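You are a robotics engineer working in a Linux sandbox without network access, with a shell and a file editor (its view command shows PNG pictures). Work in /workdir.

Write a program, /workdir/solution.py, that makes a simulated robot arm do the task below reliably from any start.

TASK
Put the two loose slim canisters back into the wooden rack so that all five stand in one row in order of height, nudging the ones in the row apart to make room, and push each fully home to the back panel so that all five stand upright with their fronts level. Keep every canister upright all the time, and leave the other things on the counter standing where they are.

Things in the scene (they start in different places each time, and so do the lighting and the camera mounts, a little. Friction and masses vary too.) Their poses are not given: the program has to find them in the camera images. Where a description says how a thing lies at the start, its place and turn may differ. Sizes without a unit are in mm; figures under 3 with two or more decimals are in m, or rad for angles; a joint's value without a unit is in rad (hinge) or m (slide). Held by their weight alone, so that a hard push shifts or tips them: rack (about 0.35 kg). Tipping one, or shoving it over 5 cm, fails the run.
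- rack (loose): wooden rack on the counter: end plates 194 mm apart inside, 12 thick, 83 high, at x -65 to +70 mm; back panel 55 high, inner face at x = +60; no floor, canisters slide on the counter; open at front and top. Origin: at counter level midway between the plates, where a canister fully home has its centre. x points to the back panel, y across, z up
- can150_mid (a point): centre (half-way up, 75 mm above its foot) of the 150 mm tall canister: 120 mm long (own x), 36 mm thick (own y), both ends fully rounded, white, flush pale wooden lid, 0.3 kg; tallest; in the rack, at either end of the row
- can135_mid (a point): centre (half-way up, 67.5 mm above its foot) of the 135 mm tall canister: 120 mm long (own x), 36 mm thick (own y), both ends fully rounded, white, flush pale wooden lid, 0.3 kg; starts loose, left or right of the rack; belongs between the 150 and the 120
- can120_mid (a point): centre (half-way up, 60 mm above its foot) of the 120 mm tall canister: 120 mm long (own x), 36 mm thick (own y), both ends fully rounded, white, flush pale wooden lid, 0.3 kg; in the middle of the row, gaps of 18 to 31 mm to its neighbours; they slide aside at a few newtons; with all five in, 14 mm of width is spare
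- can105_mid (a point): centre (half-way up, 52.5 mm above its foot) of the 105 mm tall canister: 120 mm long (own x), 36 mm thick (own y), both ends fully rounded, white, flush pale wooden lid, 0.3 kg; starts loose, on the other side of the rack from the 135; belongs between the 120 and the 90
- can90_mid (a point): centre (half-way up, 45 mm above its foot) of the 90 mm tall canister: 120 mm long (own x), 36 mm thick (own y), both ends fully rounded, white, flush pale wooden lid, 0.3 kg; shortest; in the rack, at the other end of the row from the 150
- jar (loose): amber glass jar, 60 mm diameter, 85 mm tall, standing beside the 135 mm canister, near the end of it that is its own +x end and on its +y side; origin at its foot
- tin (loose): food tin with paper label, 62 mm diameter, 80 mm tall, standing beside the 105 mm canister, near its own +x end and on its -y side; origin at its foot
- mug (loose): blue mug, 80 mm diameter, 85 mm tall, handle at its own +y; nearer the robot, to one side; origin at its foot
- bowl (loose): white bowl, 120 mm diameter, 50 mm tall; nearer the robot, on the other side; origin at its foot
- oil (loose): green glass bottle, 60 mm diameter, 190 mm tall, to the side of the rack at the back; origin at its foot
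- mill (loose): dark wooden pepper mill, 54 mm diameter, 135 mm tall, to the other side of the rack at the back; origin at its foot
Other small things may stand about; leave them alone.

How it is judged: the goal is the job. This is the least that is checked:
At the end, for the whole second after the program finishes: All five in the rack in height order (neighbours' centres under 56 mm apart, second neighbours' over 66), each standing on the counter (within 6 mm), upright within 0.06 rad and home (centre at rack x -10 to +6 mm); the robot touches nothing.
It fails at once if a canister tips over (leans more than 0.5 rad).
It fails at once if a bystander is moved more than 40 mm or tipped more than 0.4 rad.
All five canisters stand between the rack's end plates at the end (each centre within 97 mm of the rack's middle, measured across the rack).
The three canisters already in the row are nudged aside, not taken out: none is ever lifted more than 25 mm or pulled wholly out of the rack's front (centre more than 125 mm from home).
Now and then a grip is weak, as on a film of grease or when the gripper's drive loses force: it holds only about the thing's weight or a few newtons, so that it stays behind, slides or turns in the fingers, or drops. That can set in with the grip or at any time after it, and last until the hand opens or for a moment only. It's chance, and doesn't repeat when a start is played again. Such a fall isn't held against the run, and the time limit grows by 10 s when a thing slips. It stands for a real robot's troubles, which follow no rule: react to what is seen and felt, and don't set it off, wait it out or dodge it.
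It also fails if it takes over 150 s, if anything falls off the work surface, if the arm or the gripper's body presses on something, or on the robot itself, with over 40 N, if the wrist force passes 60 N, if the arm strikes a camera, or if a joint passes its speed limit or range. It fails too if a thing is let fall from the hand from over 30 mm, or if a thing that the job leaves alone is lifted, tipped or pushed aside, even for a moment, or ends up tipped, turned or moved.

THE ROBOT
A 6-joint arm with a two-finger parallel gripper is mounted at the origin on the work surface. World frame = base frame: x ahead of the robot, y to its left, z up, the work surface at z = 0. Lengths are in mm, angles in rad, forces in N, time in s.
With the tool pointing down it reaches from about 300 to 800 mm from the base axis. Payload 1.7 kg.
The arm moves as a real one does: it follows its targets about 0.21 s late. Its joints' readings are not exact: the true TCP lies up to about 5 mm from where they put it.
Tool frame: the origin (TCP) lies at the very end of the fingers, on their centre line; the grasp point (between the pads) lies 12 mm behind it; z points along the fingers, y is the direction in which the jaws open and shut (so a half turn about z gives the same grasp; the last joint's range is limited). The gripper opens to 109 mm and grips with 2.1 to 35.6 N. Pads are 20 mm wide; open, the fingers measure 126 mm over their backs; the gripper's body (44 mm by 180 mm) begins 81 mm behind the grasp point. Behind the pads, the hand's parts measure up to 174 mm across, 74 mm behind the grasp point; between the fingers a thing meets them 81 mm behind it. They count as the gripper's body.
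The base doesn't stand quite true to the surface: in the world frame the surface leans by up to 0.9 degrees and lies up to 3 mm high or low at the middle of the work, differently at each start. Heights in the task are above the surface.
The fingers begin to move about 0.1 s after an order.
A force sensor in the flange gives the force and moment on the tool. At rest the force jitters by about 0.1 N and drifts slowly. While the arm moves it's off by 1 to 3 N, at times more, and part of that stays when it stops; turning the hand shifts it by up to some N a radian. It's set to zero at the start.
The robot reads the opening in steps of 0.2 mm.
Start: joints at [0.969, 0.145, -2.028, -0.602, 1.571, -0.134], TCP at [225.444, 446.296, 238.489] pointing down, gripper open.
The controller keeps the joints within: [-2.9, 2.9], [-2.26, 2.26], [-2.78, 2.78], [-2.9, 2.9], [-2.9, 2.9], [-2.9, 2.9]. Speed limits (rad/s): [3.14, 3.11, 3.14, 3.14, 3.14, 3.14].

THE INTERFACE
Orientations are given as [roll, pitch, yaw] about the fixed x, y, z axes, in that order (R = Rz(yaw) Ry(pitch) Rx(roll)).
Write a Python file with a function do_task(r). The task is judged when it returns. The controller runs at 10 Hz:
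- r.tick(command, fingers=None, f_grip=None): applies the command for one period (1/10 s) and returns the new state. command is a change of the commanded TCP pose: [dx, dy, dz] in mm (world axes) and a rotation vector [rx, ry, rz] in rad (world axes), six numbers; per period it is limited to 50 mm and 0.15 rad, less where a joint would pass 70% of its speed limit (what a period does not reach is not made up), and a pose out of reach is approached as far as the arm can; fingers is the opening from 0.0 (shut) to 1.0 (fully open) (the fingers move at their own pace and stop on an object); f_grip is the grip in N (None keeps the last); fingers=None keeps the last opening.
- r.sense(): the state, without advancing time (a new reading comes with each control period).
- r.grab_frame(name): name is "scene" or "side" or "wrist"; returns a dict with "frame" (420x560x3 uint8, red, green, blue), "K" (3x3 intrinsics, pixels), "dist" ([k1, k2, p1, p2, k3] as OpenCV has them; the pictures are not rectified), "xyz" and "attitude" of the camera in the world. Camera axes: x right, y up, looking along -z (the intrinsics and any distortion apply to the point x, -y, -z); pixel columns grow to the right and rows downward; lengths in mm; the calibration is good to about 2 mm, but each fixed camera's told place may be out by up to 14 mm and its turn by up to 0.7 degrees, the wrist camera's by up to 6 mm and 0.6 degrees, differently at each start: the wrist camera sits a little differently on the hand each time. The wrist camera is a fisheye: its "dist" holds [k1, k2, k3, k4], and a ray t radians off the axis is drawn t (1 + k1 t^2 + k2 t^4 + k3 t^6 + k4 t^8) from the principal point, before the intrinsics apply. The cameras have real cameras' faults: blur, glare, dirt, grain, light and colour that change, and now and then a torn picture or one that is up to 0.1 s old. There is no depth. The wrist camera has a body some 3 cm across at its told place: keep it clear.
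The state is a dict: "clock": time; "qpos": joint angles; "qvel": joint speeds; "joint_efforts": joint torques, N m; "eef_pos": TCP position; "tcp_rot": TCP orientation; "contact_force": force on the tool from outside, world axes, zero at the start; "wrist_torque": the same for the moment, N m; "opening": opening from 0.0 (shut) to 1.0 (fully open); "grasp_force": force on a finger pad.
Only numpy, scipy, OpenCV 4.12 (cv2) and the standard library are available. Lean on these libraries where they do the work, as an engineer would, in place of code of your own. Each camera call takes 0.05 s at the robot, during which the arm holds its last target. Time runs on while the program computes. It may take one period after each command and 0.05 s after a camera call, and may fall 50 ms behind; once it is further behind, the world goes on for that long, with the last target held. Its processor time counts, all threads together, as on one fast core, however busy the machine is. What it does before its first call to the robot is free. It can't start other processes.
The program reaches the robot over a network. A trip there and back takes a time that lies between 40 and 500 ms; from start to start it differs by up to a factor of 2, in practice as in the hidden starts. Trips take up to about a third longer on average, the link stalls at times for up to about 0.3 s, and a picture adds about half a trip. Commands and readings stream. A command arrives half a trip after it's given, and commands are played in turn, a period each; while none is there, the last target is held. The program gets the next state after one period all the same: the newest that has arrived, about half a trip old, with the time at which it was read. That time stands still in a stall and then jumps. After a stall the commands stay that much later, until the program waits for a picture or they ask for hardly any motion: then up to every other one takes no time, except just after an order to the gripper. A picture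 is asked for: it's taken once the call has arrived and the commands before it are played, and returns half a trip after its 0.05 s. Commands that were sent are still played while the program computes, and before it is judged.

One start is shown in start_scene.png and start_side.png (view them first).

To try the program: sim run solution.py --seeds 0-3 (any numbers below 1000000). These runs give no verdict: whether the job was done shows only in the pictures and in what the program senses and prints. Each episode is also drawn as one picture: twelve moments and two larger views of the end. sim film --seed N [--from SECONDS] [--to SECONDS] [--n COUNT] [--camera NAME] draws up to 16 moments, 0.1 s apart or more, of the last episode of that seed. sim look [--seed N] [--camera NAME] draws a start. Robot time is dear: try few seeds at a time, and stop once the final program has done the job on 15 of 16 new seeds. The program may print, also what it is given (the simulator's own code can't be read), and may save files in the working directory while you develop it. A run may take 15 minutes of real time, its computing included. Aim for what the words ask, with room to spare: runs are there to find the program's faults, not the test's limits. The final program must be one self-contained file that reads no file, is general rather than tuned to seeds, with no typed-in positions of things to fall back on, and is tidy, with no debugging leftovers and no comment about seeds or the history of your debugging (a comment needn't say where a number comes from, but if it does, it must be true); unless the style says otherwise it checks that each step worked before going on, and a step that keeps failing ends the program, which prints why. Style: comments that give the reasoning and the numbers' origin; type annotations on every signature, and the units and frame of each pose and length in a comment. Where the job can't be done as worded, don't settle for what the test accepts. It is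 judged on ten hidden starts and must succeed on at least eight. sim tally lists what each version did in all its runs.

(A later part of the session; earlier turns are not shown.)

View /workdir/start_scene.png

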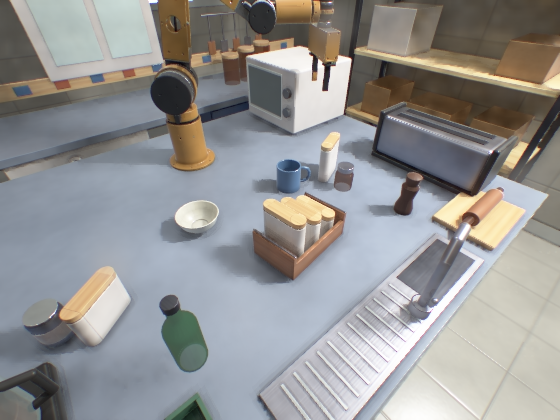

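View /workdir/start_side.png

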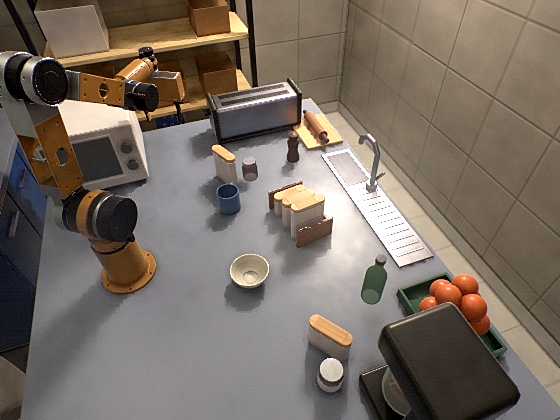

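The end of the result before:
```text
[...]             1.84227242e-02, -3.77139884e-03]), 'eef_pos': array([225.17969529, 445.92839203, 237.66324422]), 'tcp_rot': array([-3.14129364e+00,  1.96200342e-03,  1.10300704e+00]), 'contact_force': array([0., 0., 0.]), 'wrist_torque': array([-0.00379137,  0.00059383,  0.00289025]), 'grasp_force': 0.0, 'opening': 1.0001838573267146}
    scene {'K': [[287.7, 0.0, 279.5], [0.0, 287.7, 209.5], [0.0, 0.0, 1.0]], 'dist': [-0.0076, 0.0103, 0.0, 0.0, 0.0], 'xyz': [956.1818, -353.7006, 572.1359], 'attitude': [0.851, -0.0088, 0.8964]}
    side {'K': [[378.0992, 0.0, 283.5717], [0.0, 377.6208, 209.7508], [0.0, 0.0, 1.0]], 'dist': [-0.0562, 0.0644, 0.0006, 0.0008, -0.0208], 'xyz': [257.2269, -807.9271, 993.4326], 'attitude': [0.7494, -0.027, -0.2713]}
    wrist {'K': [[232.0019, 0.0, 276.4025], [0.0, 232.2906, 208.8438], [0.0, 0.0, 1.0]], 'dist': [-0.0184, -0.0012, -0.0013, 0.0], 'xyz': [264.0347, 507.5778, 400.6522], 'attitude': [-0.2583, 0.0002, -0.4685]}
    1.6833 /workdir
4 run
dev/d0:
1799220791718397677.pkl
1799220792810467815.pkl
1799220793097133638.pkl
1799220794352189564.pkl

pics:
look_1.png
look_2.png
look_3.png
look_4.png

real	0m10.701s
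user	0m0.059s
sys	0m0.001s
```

```bash
cd /workdir/dev; cat > util.py <<'E'
import numpy as np, cv2, pickle, glob
from scipy.spatial.transform import Rotation as Rot
def proj(f,P,fish):
    R=Rot.from_euler('xyz',f['attitude']).as_matrix()@np.diag([1,-1,-1])
    c=(P-np.array(f['xyz']))@R
    K=np.array(f['K']);d=np.array(f['dist'])
    if fish:
        r=np.hypot(c[...,0],c[...,1])+1e-9;t=np.arctan2(r,c[...,2]);td=t*(1+d[0]*t**2+d[1]*t**4+d[2]*t**6+d[3]*t**8)
        x=c[...,0]/r*td;y=c[...,1]/r*td
    else:
        x=c[...,0]/c[...,2];y=c[...,1]/c[...,2];r2=np.minimum(x*x+y*y,2)
        k=1+d[0]*r2+d[1]*r2**2+d[4]*r2**3
        x,y=x*k+2*d[2]*x*y+d[3]*(r2+2*x*x),y*k+d[2]*(r2+2*y*y)+2*d[3]*x*y
    return np.stack([K[0,0]*x+K[0,2],K[1,1]*y+K[1,2]],-1)
def top(f,z,fish=False,x0=100,x1=900,y0=-600,y1=600,s=2):
    X,Y=np.meshgrid(np.arange(x1,x0,-s),np.arange(y1,y0,-s),indexing='ij')
    uv=proj(f,np.stack([X,Y,np.full(X.shape,z)],-1).astype(float),fish).astype(np.float32)
    return cv2.remap(f['frame'],uv[...,0],uv[...,1],cv2.INTER_CUBIC)
E
python3 - <<'E'
from util import *
rows=[]
for p in sorted(glob.glob('d0/*.pkl')):
    s,fr=pickle.load(open(p,'rb'))
    ims=[top(fr[n],0).copy() for n in('scene','side')]
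    for im in ims:
        for x in range(100,900,100):
            for y in range(-600,600,100): cv2.circle(im,((600-y)//2,(900-x)//2),1,(255,0,0),-1)
    rows.append(np.hstack(ims))
cv2.imwrite('t.png',np.vstack(rows)[...,::-1])
E
```

View /workdir/dev/t.png

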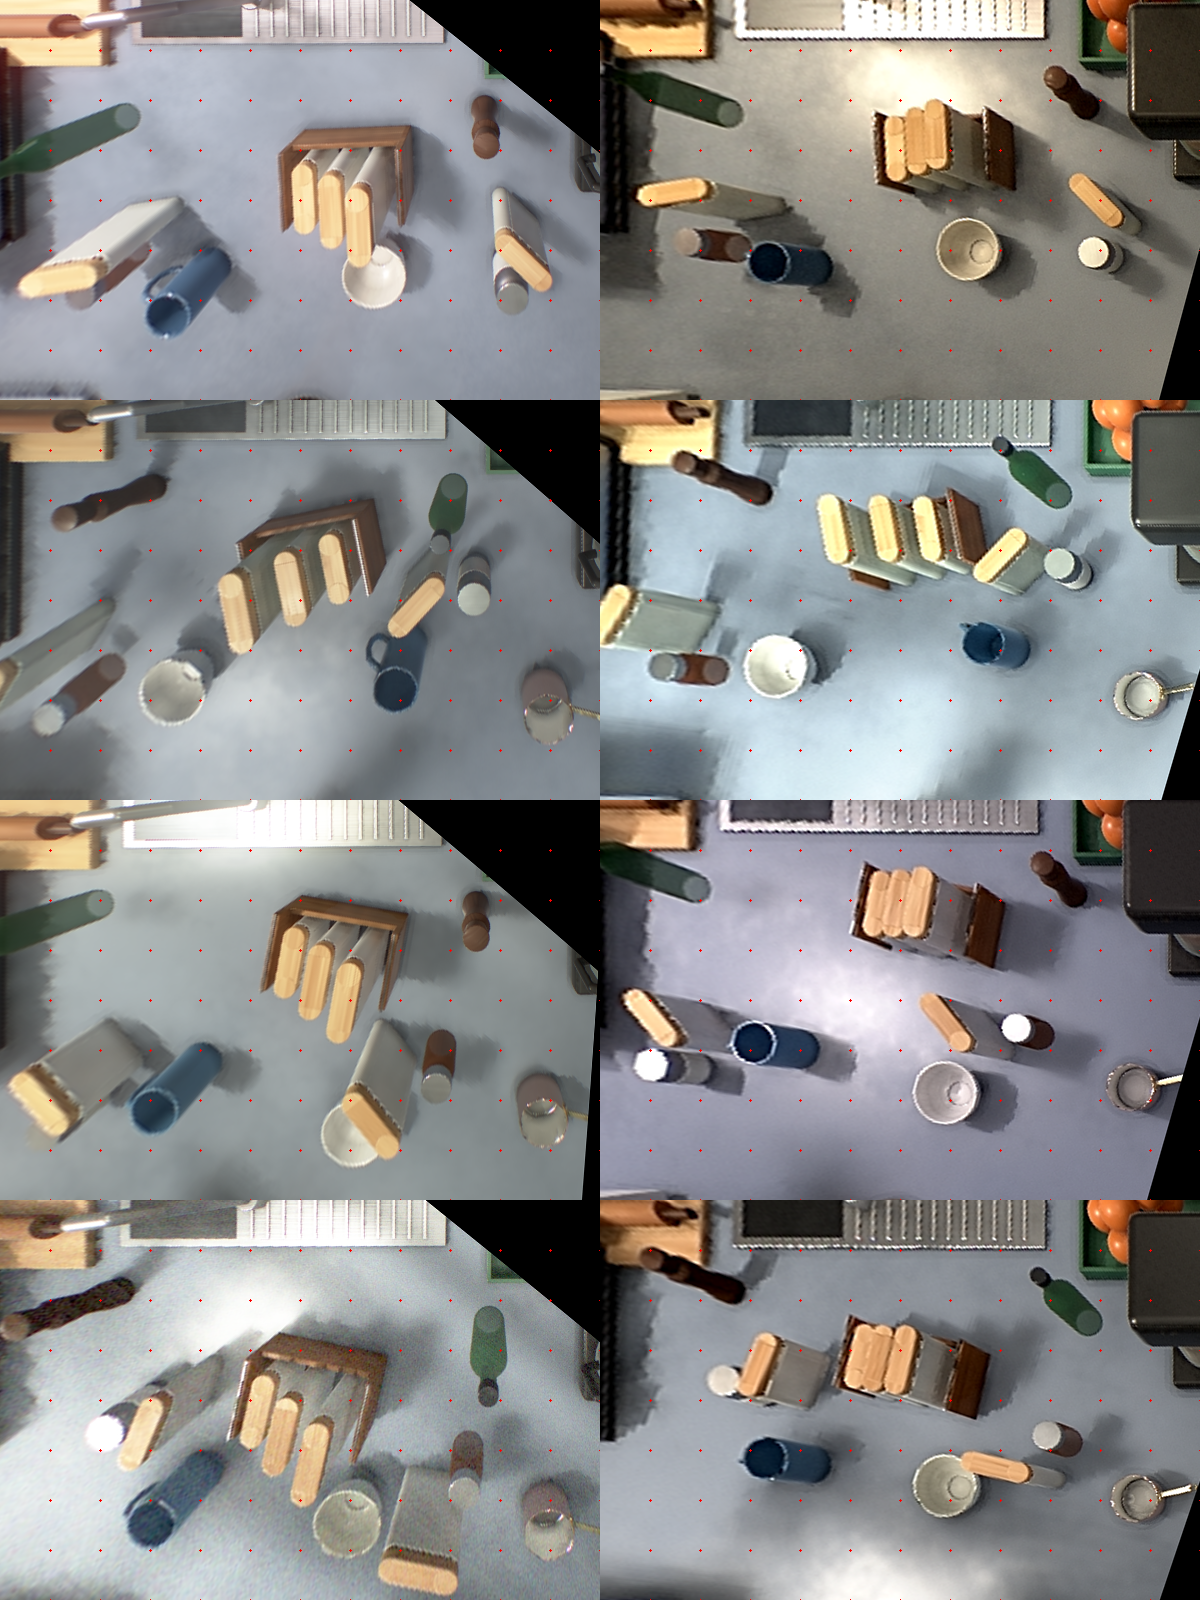

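```bash
mkdir -p /workdir/dev/d1; cd /workdir; cat > dev/probe1.py <<'E'
import pickle, time, numpy as np, os
from scipy.spatial.transform import Rotation as Rot
def do_task(r):
    s=r.sense(); P=s['eef_pos'].copy(); R=Rot.from_euler('xyz',s['tcp_rot'])
    log=[];views=[]
    def tick(c,**k):
        s=r.tick(c,**k); log.append((P.copy(),s)); return s
    def move(p,yaw,fingers=None):
        nonlocal P,R
        R1=Rot.from_euler('xyz',[np.pi,0,yaw]); rv=(R1*R.inv()).as_rotvec(); d=np.array(p)-P
        n=int(max(np.linalg.norm(d)/35,np.linalg.norm(rv)/0.13)*1.57+3)
        u=np.diff(0.5-0.5*np.cos(np.linspace(0,np.pi,n+1)))
        for k in u:
            P=P+d*k; tick(np.r_[d*k,rv*k],fingers=fingers)
        R=R1
        for i in range(3): tick(np.zeros(6))
    def shot(n='wrist'):
        t0=r.sense()['clock']; f=r.grab_frame(n); s=r.sense(); views.append((n,f,s,P.copy())); print(n,t0,s['clock'],np.round(s['eef_pos']-P,2))
    shot('scene');shot('side');shot()
    move([420,280,280],0.5);shot()
    move([520,0,280],0.0,0.5);shot()
    move([420,-300,280],-0.5,0.0);shot()
    move([560,-60,215],0.0,0.5);shot()
    if len(os.listdir('/workdir/dev/d1'))<9:
        move([680,-200,290],0.9,0.5);shot('scene');shot()
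        move([680,-200,290],-0.6,0.5);shot('scene');shot()
    pickle.dump((views,log),open("/workdir/dev/d1/%d.pkl"%time.time_ns(),"wb"))
E
time sim run dev/probe1.py --seeds 4-5; time (for s in $(seq 10 33); do sim look --seed $s --camera side; done) | tail -3; ls pics
```

```text
seed 4: ran (18.97 s)
  peaks (forces smoothed over 0.04 s; joint_speed as a share of its limit): {'wrist_N': 0.6, 'joint_speed': 0.38}
  printed:
    scene 0.0 0.4083 [-0.01 -0.    0.  ]
    side 0.4083 0.9417 [ 0.01 -0.01  0.01]
    wrist 0.9417 1.5 [-0.   -0.    0.01]
    wrist 3.1917 3.7667 [-0.3   0.79  0.8 ]
    wrist 5.6917 6.2333 [-0.08  1.16  0.96]
    wrist 8.2167 8.7917 [0.39 0.85 0.93]
    wrist 10.6083 11.125 [-0.05 -0.21  1.07]
    scene 12.7333 13.3333 [0.53 0.98 1.42]
    wrist 13.3333 13.925 [0.29 0.38 0.88]
    scene 16.3083 16.95 [ 0.09 -0.08  0.85]
    wrist 16.95 17.5083 [ 0.36 -0.25  1.11]
seed 5: ran (20.03 s)
  peaks (forces smoothed over 0.04 s; joint_speed as a share of its limit): {'wrist_N': 0.63, 'joint_speed': 0.38}
  printed:
    scene 0.0 0.5167 [-0.01 -0.02 -0.03]
    side 0.5167 1.1667 [ 0.02 -0.01  0.01]
    wrist 1.1667 1.75 [ 0.02 -0.02 -0.01]
    wrist 3.4417 4.05 [-0.29  0.78  0.77]
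    wrist 5.9667 6.6833 [0.12 0.75 0.94]
    wrist 8.6583 9.2833 [0.43 1.01 0.92]
    wrist 11.1667 11.8 [ 0.02 -0.11  1.06]
    scene 13.4417 14.125 [0.46 0.8  1.34]
    wrist 14.125 14.8 [0.28 0.37 0.83]
    scene 17.2083 17.8333 [ 0.1  -0.09  0.83]
    wrist 17.8333 18.55 [ 0.27 -0.25  0.91]
seed 4 drawn, picture: /workdir/pics/film_6_4.png
seed 5 drawn, picture: /workdir/pics/film_6_5.png
2 run
picture: /workdir/pics/look_26.png
picture: /workdir/pics/look_27.png
picture: /workdir/pics/look_28.png
film_6_4.png
film_6_5.png
look_1.png
look_10.png
look_11.png
look_12.png
look_13.png
look_14.png
look_15.png
look_16.png
look_17.png
look_18.png
look_19.png
look_2.png
look_20.png
look_21.png
look_22.png
look_23.png
look_24.png
look_25.png
look_26.png
look_27.png
look_28.png
look_3.png
look_4.png
look_5.png
look_6.png
look_7.png
look_8.png
look_9.png

real	0m32.252s
user	0m0.050s
sys	0m0.025s

real	2m9.866s
user	0m1.192s
sys	0m0.345s
```

```bash
cd /workdir/dev; python3 - <<'E'
from util import *
ims=[cv2.imread(f'../pics/look_{i}.png')[110:420,100:480] for i in range(5,29)]
cv2.imwrite('t.png',np.vstack([np.hstack(ims[i:i+4]) for i in range(0,12,4)]))
cv2.imwrite('t1.png',np.vstack([np.hstack(ims[i:i+4]) for i in range(12,24,4)]))
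v,log=pickle.load(open(sorted(glob.glob('d1/*'))[0],'rb'))
ims=[x[1]['frame'] for x in v[2:]]
cv2.imwrite('t2.png',np.vstack([np.hstack(ims[i:i+3]) for i in range(0,9,3)])[...,::-1])
E
```

View /workdir/dev/t.png

View /workdir/dev/t1.png

View /workdir/dev/t2.png

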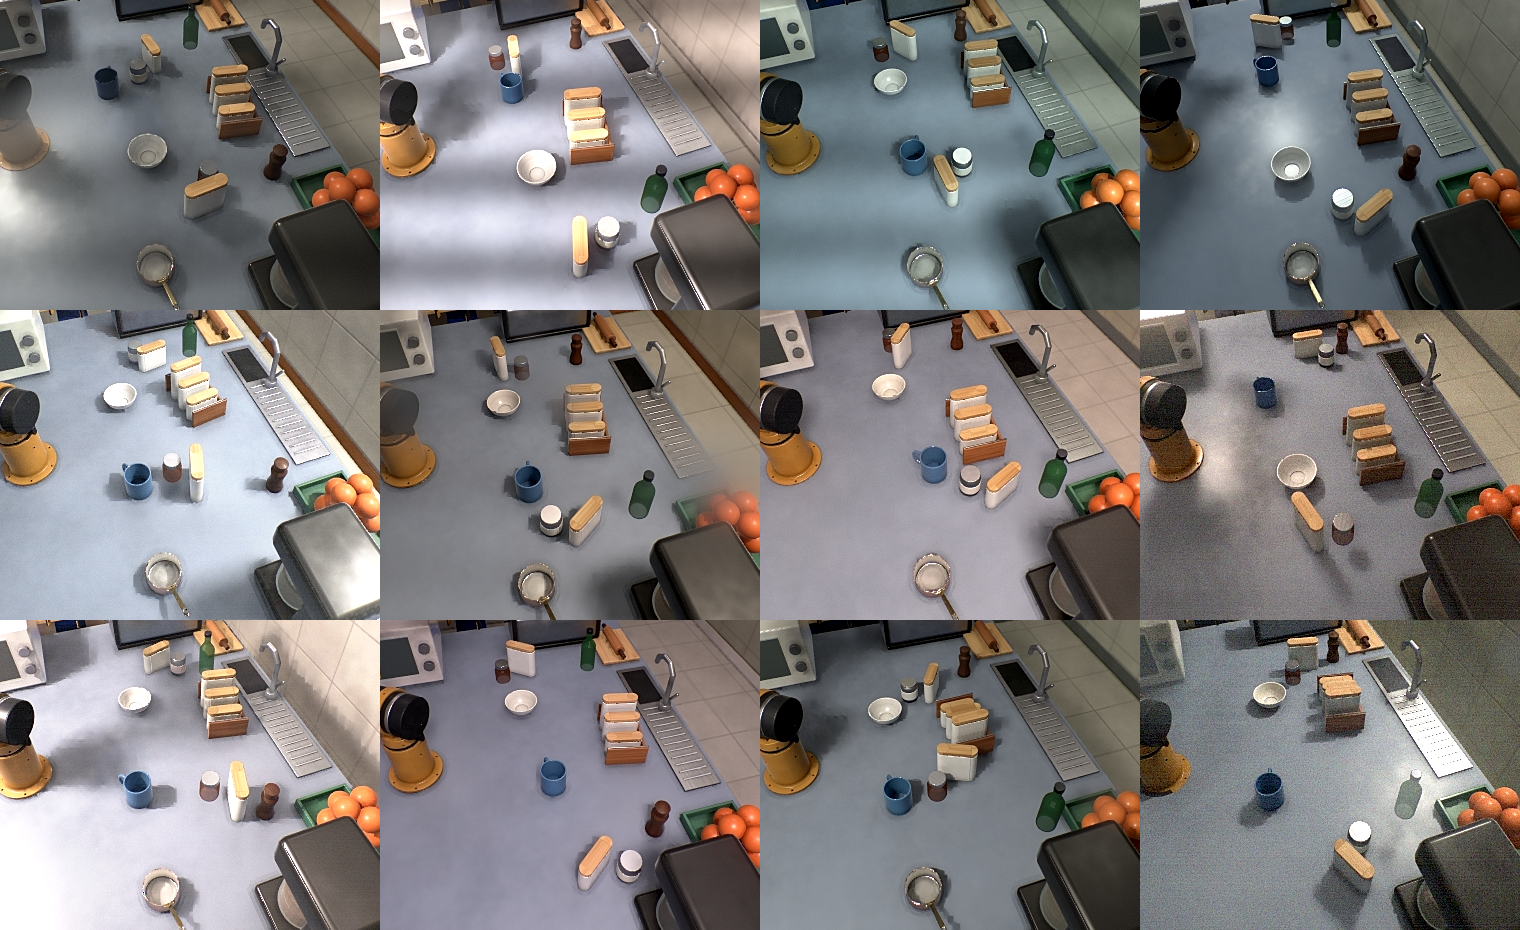

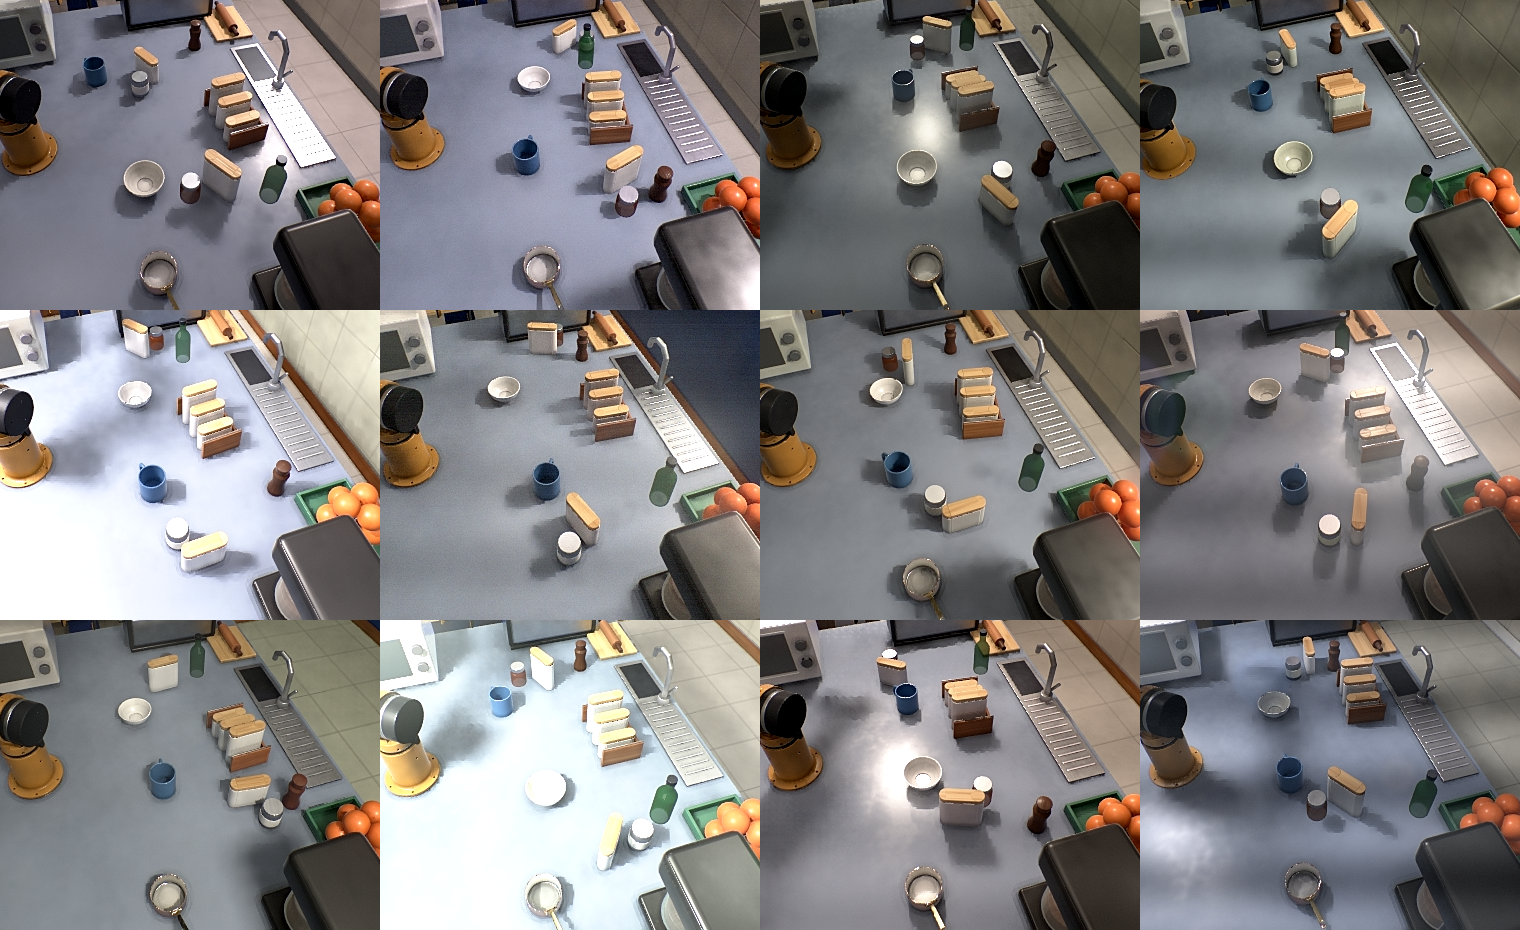

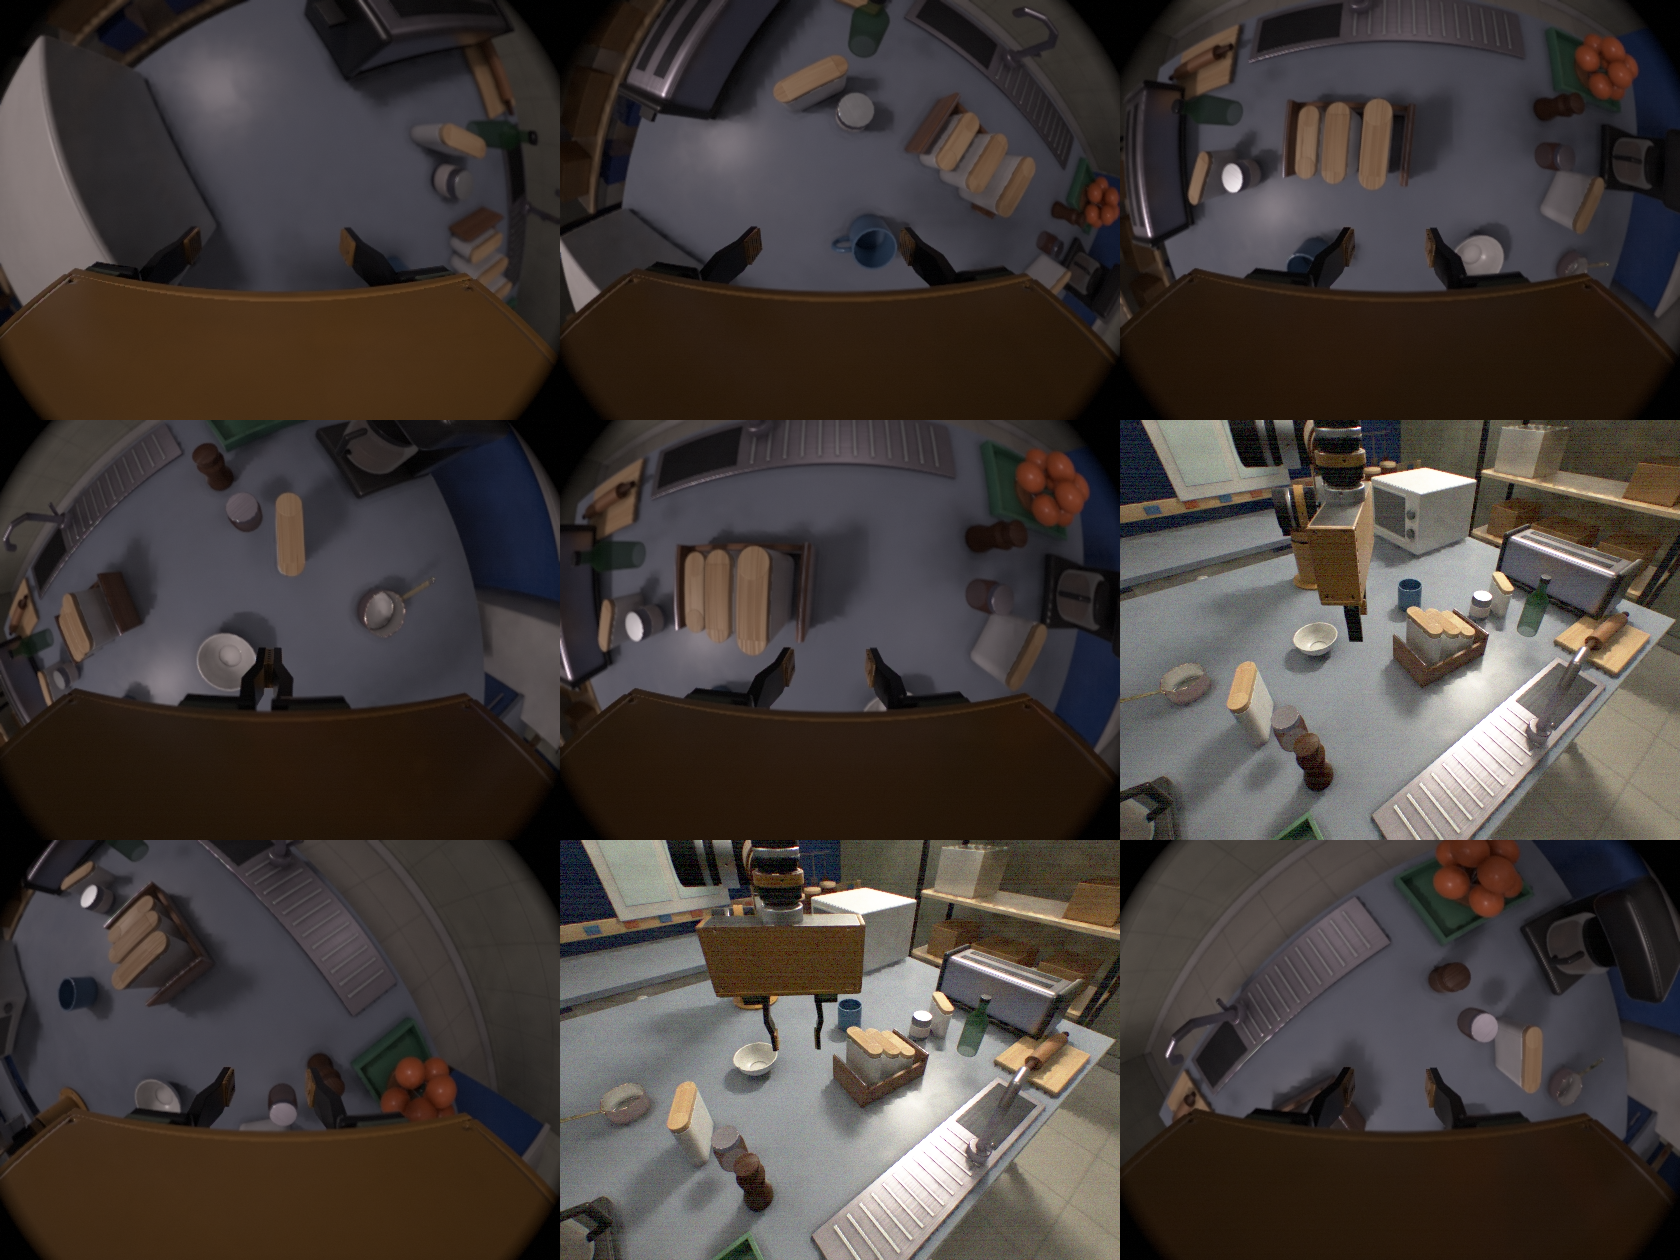

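```bash
cd /workdir/dev; python3 - <<'E'
from util import *
out=[]
for p in sorted(glob.glob('d1/*')):
    v,log=pickle.load(open(p,'rb'))
    g=lambda im:((im/255.)**0.55*255).astype(np.uint8)
    a=cv2.resize(v[9][1]['frame'][130:230,150:310],None,fx=5,fy=5,interpolation=cv2.INTER_CUBIC)
    b=cv2.resize(g(v[6][1]['frame'][205:305,195:355]),None,fx=5,fy=5,interpolation=cv2.INTER_CUBIC)
    out.append(np.hstack([a,b]))
c=cv2.resize(g(v[5][1]['frame'][205:305,195:355]),None,fx=5,fy=5,interpolation=cv2.INTER_CUBIC)
d=cv2.resize(g(v[7][1]['frame'][140:240,150:310]),None,fx=5,fy=5,interpolation=cv2.INTER_CUBIC)
out.append(np.hstack([d,c]))
cv2.imwrite('t.png',np.vstack(out)[...,::-1])
ims=[x[1]['frame'] for x in v[3:7]]
cv2.imwrite('t2.png',cv2.resize(np.vstack([np.hstack(ims[i:i+2]) for i in range(0,4,2)])[...,::-1],None,fx=1.4,fy=1.4))
for P,s in log[:45]: print(np.round(s['clock'],2),P.round(1),s['eef_pos'].round(1),s['contact_force'].round(2),round(s['opening'],3))
E
```

View /workdir/dev/t.png

View /workdir/dev/t2.png

```text
1.58 [227.6 443.8 238.2] [225.2 445.9 237.7] [ 0.18  0.09 -0.08] 1.0
1.68 [234.8 437.7 239.7] [225.2 445.9 237.7] [ 0.07 -0.05  0.09] 1.0
1.8 [246.4 427.8 242.3] [225.2 445.9 237.6] [ 0.   -0.16  0.11] 1.0
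1.88 [261.8 414.7 245.6] [225.2 445.9 237.7] [ 0.01 -0.13 -0.09] 1.0
1.92 [280.3 399.  249.6] [225.2 445.9 237.7] [-0.03  0.1   0.04] 1.0
2.09 [300.9 381.4 254.1] [225.7 445.7 237.7] [-0.34 -0.01  0.19] 1.0
2.17 [322.6 363.  258.8] [228.5 444.3 238.3] [-0.9   0.61  0.11] 1.0
2.28 [344.3 344.5 263.5] [237.5 437.9 241.4] [-1.    0.82  0.13] 1.0
2.38 [364.9 327.  268. ] [247.8 428.6 243.6] [ 0.65  0.26 -1.02] 1.0
2.49 [383.3 311.2 272. ] [265.4 414.  247.7] [-0.61 -0.25  0.05] 1.0
2.54 [398.7 298.1 275.4] [274.2 406.7 249.6] [-1.48  0.53  0.4 ] 1.0
2.7 [410.4 288.2 277.9] [303.8 378.9 253.8] [ 0.17  0.07 -1.02] 1.0
2.8 [417.6 282.1 279.5] [324.4 360.9 257.8] [-2.06  0.42 -0.28] 1.0
2.88 [420. 280. 280.] [340.3 347.6 261.4] [-1.02  1.52 -1.17] 1.0
2.99 [420. 280. 280.] [363.6 327.7 266.9] [ 0.3   2.83 -0.66] 1.0
3.08 [420. 280. 280.] [378.5 314.8 271.6] [-0.25  1.55 -0.71] 1.0
3.19 [420. 280. 280.] [396.1 299.6 277. ] [1.7  1.33 0.42] 1.0
3.85 [421.  277.3 280. ] [419.9 280.7 280.8] [-0.45  2.18  0.12] 1.0
3.97 [423.8 269.3 280. ] [420.1 280.6 280.8] [-0.43  2.1  -0.12] 1.0
3.97 [428.4 256.4 280. ] [420.1 280.6 280.8] [-0.43  2.1  -0.12] 1.0
4.12 [434.6 239.  280. ] [420.2 280.5 280.8] [-0.53  2.17 -0.16] 1.0
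4.28 [442.2 217.8 280. ] [420.3 280.4 280.8] [-0.23  1.99 -0.4 ] 0.999
4.38 [450.9 193.6 280. ] [420.8 279.5 280.8] [-0.63  1.98 -0.23] 0.9
4.48 [460.2 167.3 280. ] [422.  277.7 280.8] [-0.8   2.28 -0.67] 0.762
4.6 [470. 140. 280.] [425.4 271.2 280.6] [-0.42  2.7  -0.71] 0.594
4.66 [479.8 112.7 280. ] [427.2 265.2 280.1] [ 1.21  3.   -0.69] 0.53
4.8 [489.1  86.4 280. ] [434.  244.  280.2] [0.27 1.65 1.54] 0.502
4.85 [497.8  62.2 280. ] [437.2 234.7 280.4] [0.81 3.33 1.97] 0.5
4.99 [505.4  41.  280. ] [448.3 204.1 280.4] [-0.23  2.41 -0.62] 0.5
5.08 [511.6  23.6 280. ] [456.4 181.5 280.4] [0.39 5.91 0.17] 0.5
5.19 [516.2  10.7 280. ] [466.5 153.1 280.5] [-0.91  2.64 -0.99] 0.5
5.3 [519.    2.7 280. ] [475.2 123.9 280.4] [-0.43  3.6  -0.03] 0.5
5.39 [520.  -0. 280.] [483.2 100.  280.7] [-1.44  2.32  0.25] 0.5
5.49 [520.  -0. 280.] [492.2  75.3 281. ] [ 0.72  2.42 -1.18] 0.5
5.6 [520.  -0. 280.] [500.9  51.3 281.2] [0.97 3.6  0.09] 0.5
5.69 [520.  -0. 280.] [507.1  34.  281.3] [1.   2.13 0.96] 0.5
6.32 [519.1  -2.6 280. ] [520.1   1.  281. ] [-0.    2.97  0.14] 0.5
6.43 [516.6 -10.1 280. ] [520.1   0.7 280.9] [-0.08  2.67 -0.  ] 0.5
6.49 [512.5 -22.5 280. ] [520.2   0.6 280.9] [0.24 3.06 0.25] 0.5
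6.56 [507.  -39.1 280. ] [520.2   0.6 280.9] [0.01 3.07 0.3 ] 0.5
6.73 [500.1 -59.6 280. ] [ 5.202e+02 -3.000e-01  2.808e+02] [0.22 3.94 0.02] 0.431
6.8 [492.3 -83.1 280. ] [520.2  -2.  280.8] [-0.15  4.25 -0.37] 0.344
6.9 [ 483.7 -109.   280. ] [519.6  -7.2 280.6] [1.42 4.16 0.29] 0.202
7.04 [ 474.6 -136.2  280. ] [513.7 -21.  279.5] [0.67 3.68 0.13] 0.025
7.12 [ 465.4 -163.8  280. ] [509.5 -32.  279.7] [ 0.91  3.42 -1.38] 0.004
```

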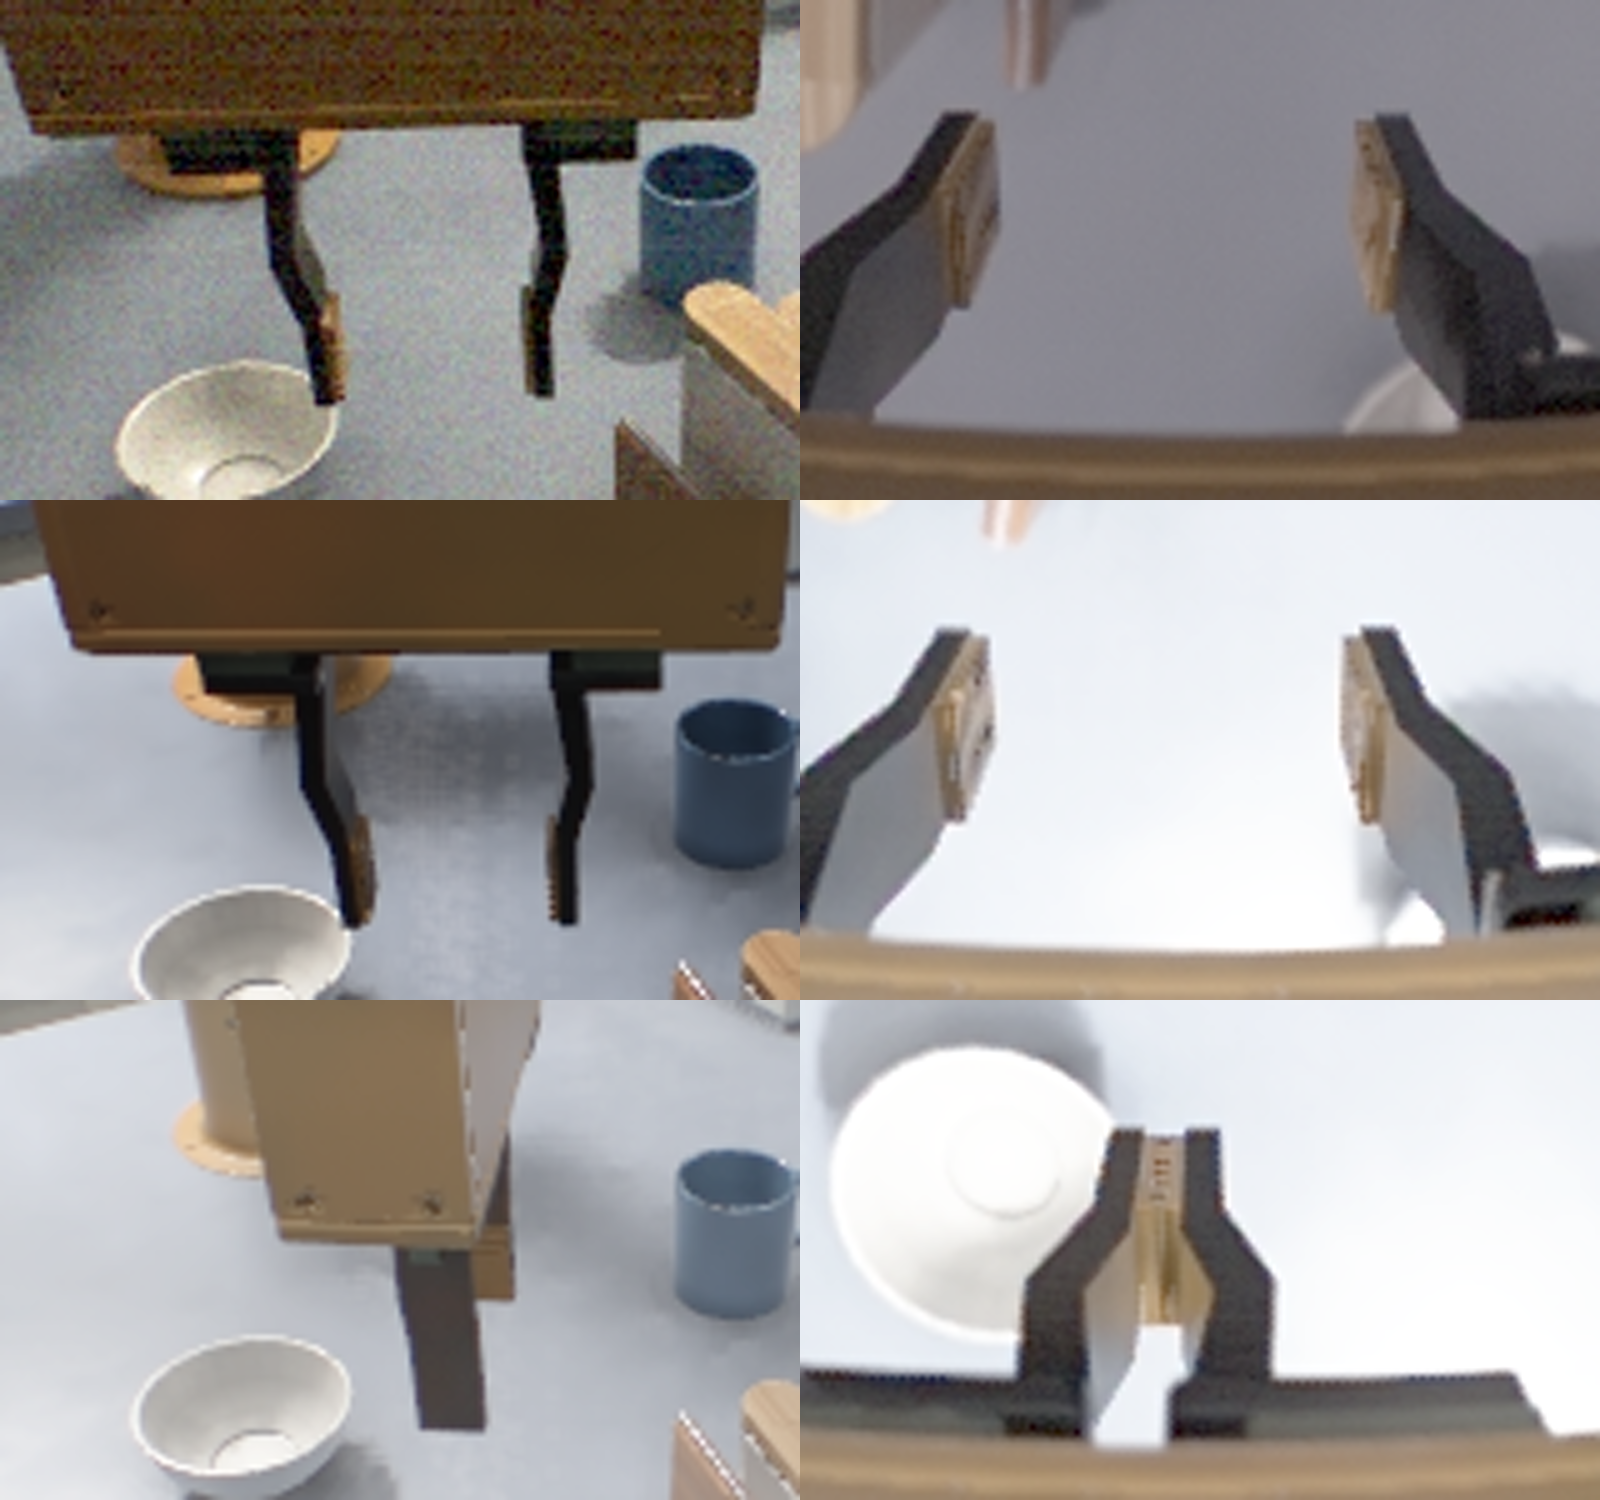

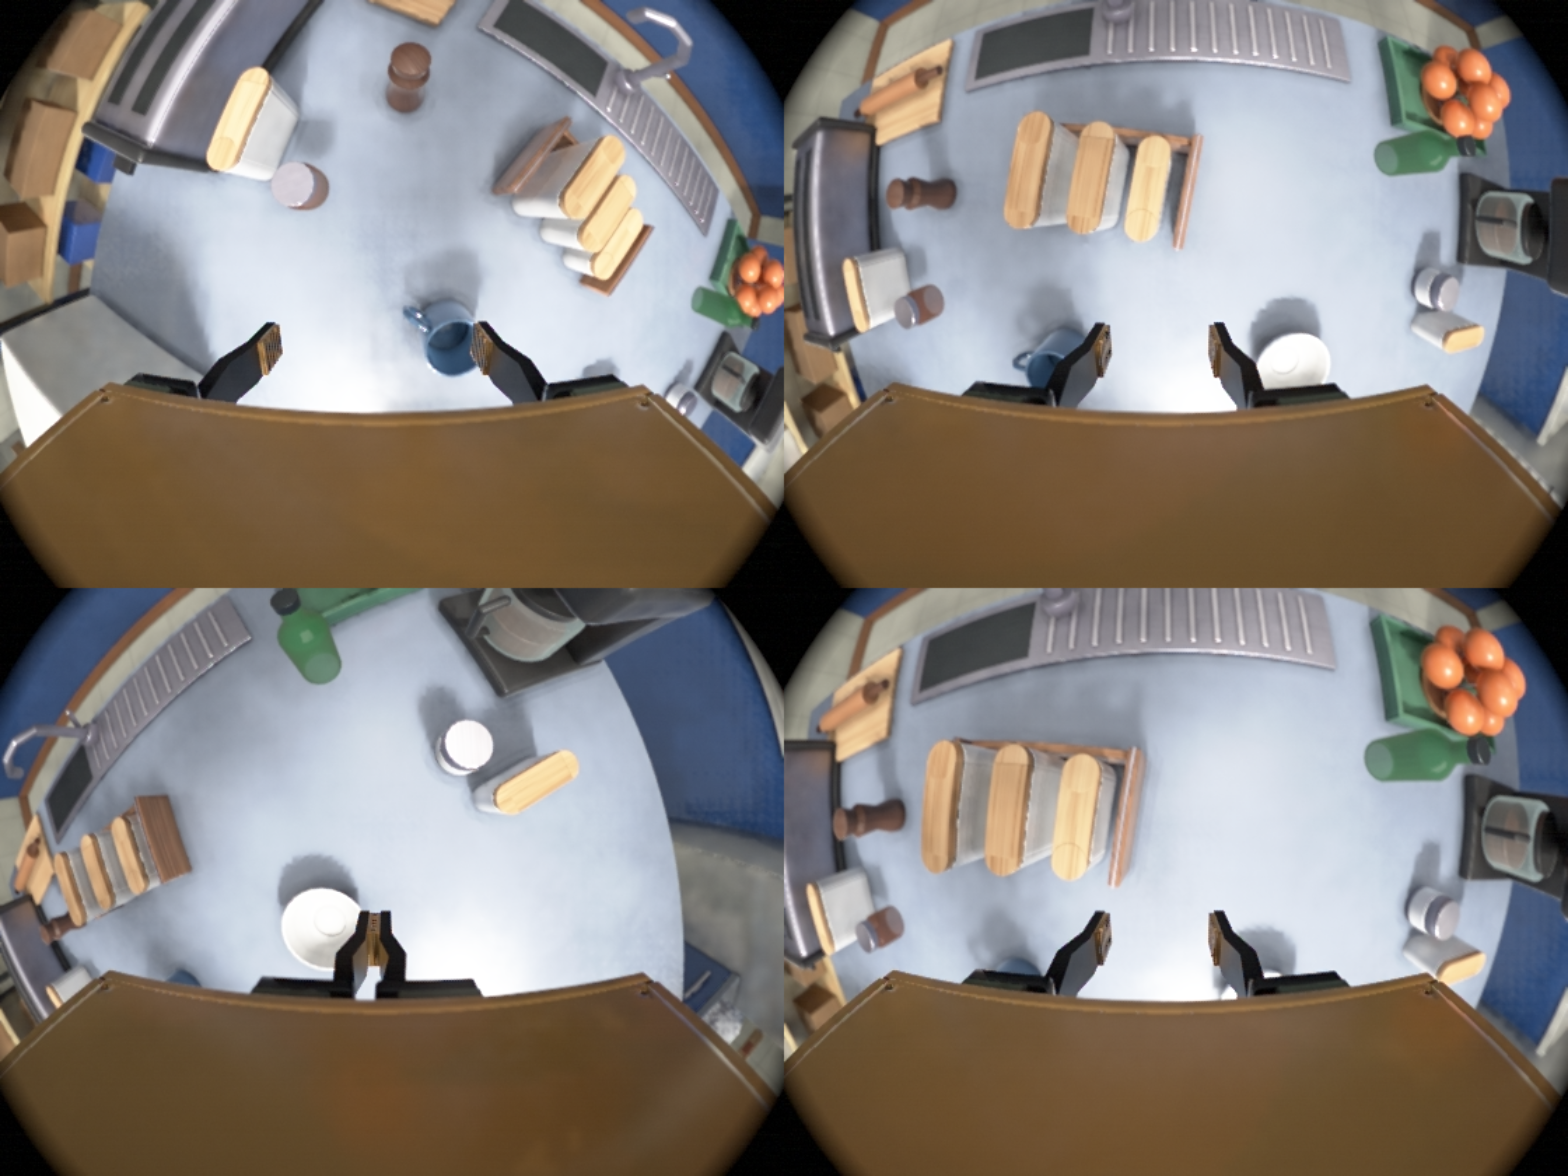

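```bash
cd /workdir/dev; python3 - <<'E'
from util import *
out=[]
for p,box in zip(sorted(glob.glob('d1/*')),[(100,110),(90,90)]):
    v,log=pickle.load(open(p,'rb'))
    im=v[6][1]['frame'][box[1]:box[1]+135,box[0]:box[0]+175]; f=im.astype(np.float32)
    print(im.mean((0,1)))
    a=(im*(250/im.max())).astype(np.uint8)
    c=np.log((f[...,0]+8)/(f[...,2]+8)); c=np.clip((c+.3)*230,0,255).astype(np.uint8)
    d=np.clip((f[...,0]-f[...,2])*500/im.max()+50,0,255).astype(np.uint8)
    out.append(cv2.resize(np.hstack([a,np.dstack([c]*3),np.dstack([d]*3)]),None,fx=3.4,fy=3.4,interpolation=cv2.INTER_CUBIC))
    for n,fr,s,P in v:
        if n=='wrist':
            Rt=Rot.from_euler('xyz',s['tcp_rot']);Rc=Rot.from_euler('xyz',fr['attitude'])
            print(Rt.inv().apply(fr['xyz']-s['eef_pos']).round(2),(Rt.inv()*Rc).as_euler('xyz').round(4),s['qpos'].round(2))
cv2.imwrite('t.png',np.vstack(out)[...,::-1])
E
```

View /workdir/dev/t.png

```text
[83.35386243 71.65718519 68.95161905]
[  72.02    6.78 -162.64] [ 2.8843e+00 -1.0000e-04  1.5715e+00] [ 0.97  0.15 -2.03 -0.6   1.57 -0.13]
[  71.54    5.98 -162.38] [ 2.8842e+00 -1.0000e-04  1.5696e+00] [ 0.46  0.09 -1.92 -0.45  1.57 -0.04]
[  71.54    5.91 -162.5 ] [ 2.8841e+00 -1.0000e-04  1.5703e+00] [-0.13  0.13 -1.87 -0.44  1.57 -0.13]
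[  71.75    6.18 -162.46] [ 2.8840e+00 -2.0000e-04  1.5708e+00] [-0.75  0.12 -1.89 -0.44  1.57 -0.25]
[  71.44    7.56 -162.38] [ 2.8833e+00 -3.0000e-04  1.5729e+00] [-0.23  0.34 -1.86 -0.63  1.57 -0.23]
[  72.04    6.77 -162.69] [2.8844 0.     1.5715] [-0.38  0.64 -1.09 -0.16  1.57 -1.28]
[  71.96    6.77 -162.48] [2.8833e+00 1.0000e-04 1.5715e+00] [-0.38  0.64 -1.09 -0.16  1.57  0.22]
[181.23762963 169.6149418  160.65964021]
[  72.03    6.81 -162.64] [ 2.8843e+00 -1.0000e-04  1.5715e+00] [ 0.97  0.15 -2.03 -0.6   1.57 -0.13]
[  71.48    5.93 -162.41] [ 2.8843e+00 -1.0000e-04  1.5695e+00] [ 0.46  0.09 -1.92 -0.45  1.57 -0.04]
[  71.1     4.92 -162.42] [ 2.884e+00 -1.000e-04  1.569e+00] [-0.13  0.13 -1.88 -0.44  1.57 -0.13]
[  71.71    5.98 -162.48] [ 2.8840e+00 -2.0000e-04  1.5705e+00] [-0.75  0.12 -1.89 -0.44  1.57 -0.25]
[  71.47    7.5  -162.36] [ 2.8834e+00 -3.0000e-04  1.5728e+00] [-0.23  0.34 -1.86 -0.63  1.57 -0.23]
[  72.05    6.77 -162.68] [2.8844 0.     1.5715] [-0.38  0.64 -1.09 -0.16  1.57 -1.28]
[  71.93    6.83 -162.28] [2.8830e+00 2.0000e-04 1.5715e+00] [-0.38  0.64 -1.09 -0.16  1.57  0.22]
```

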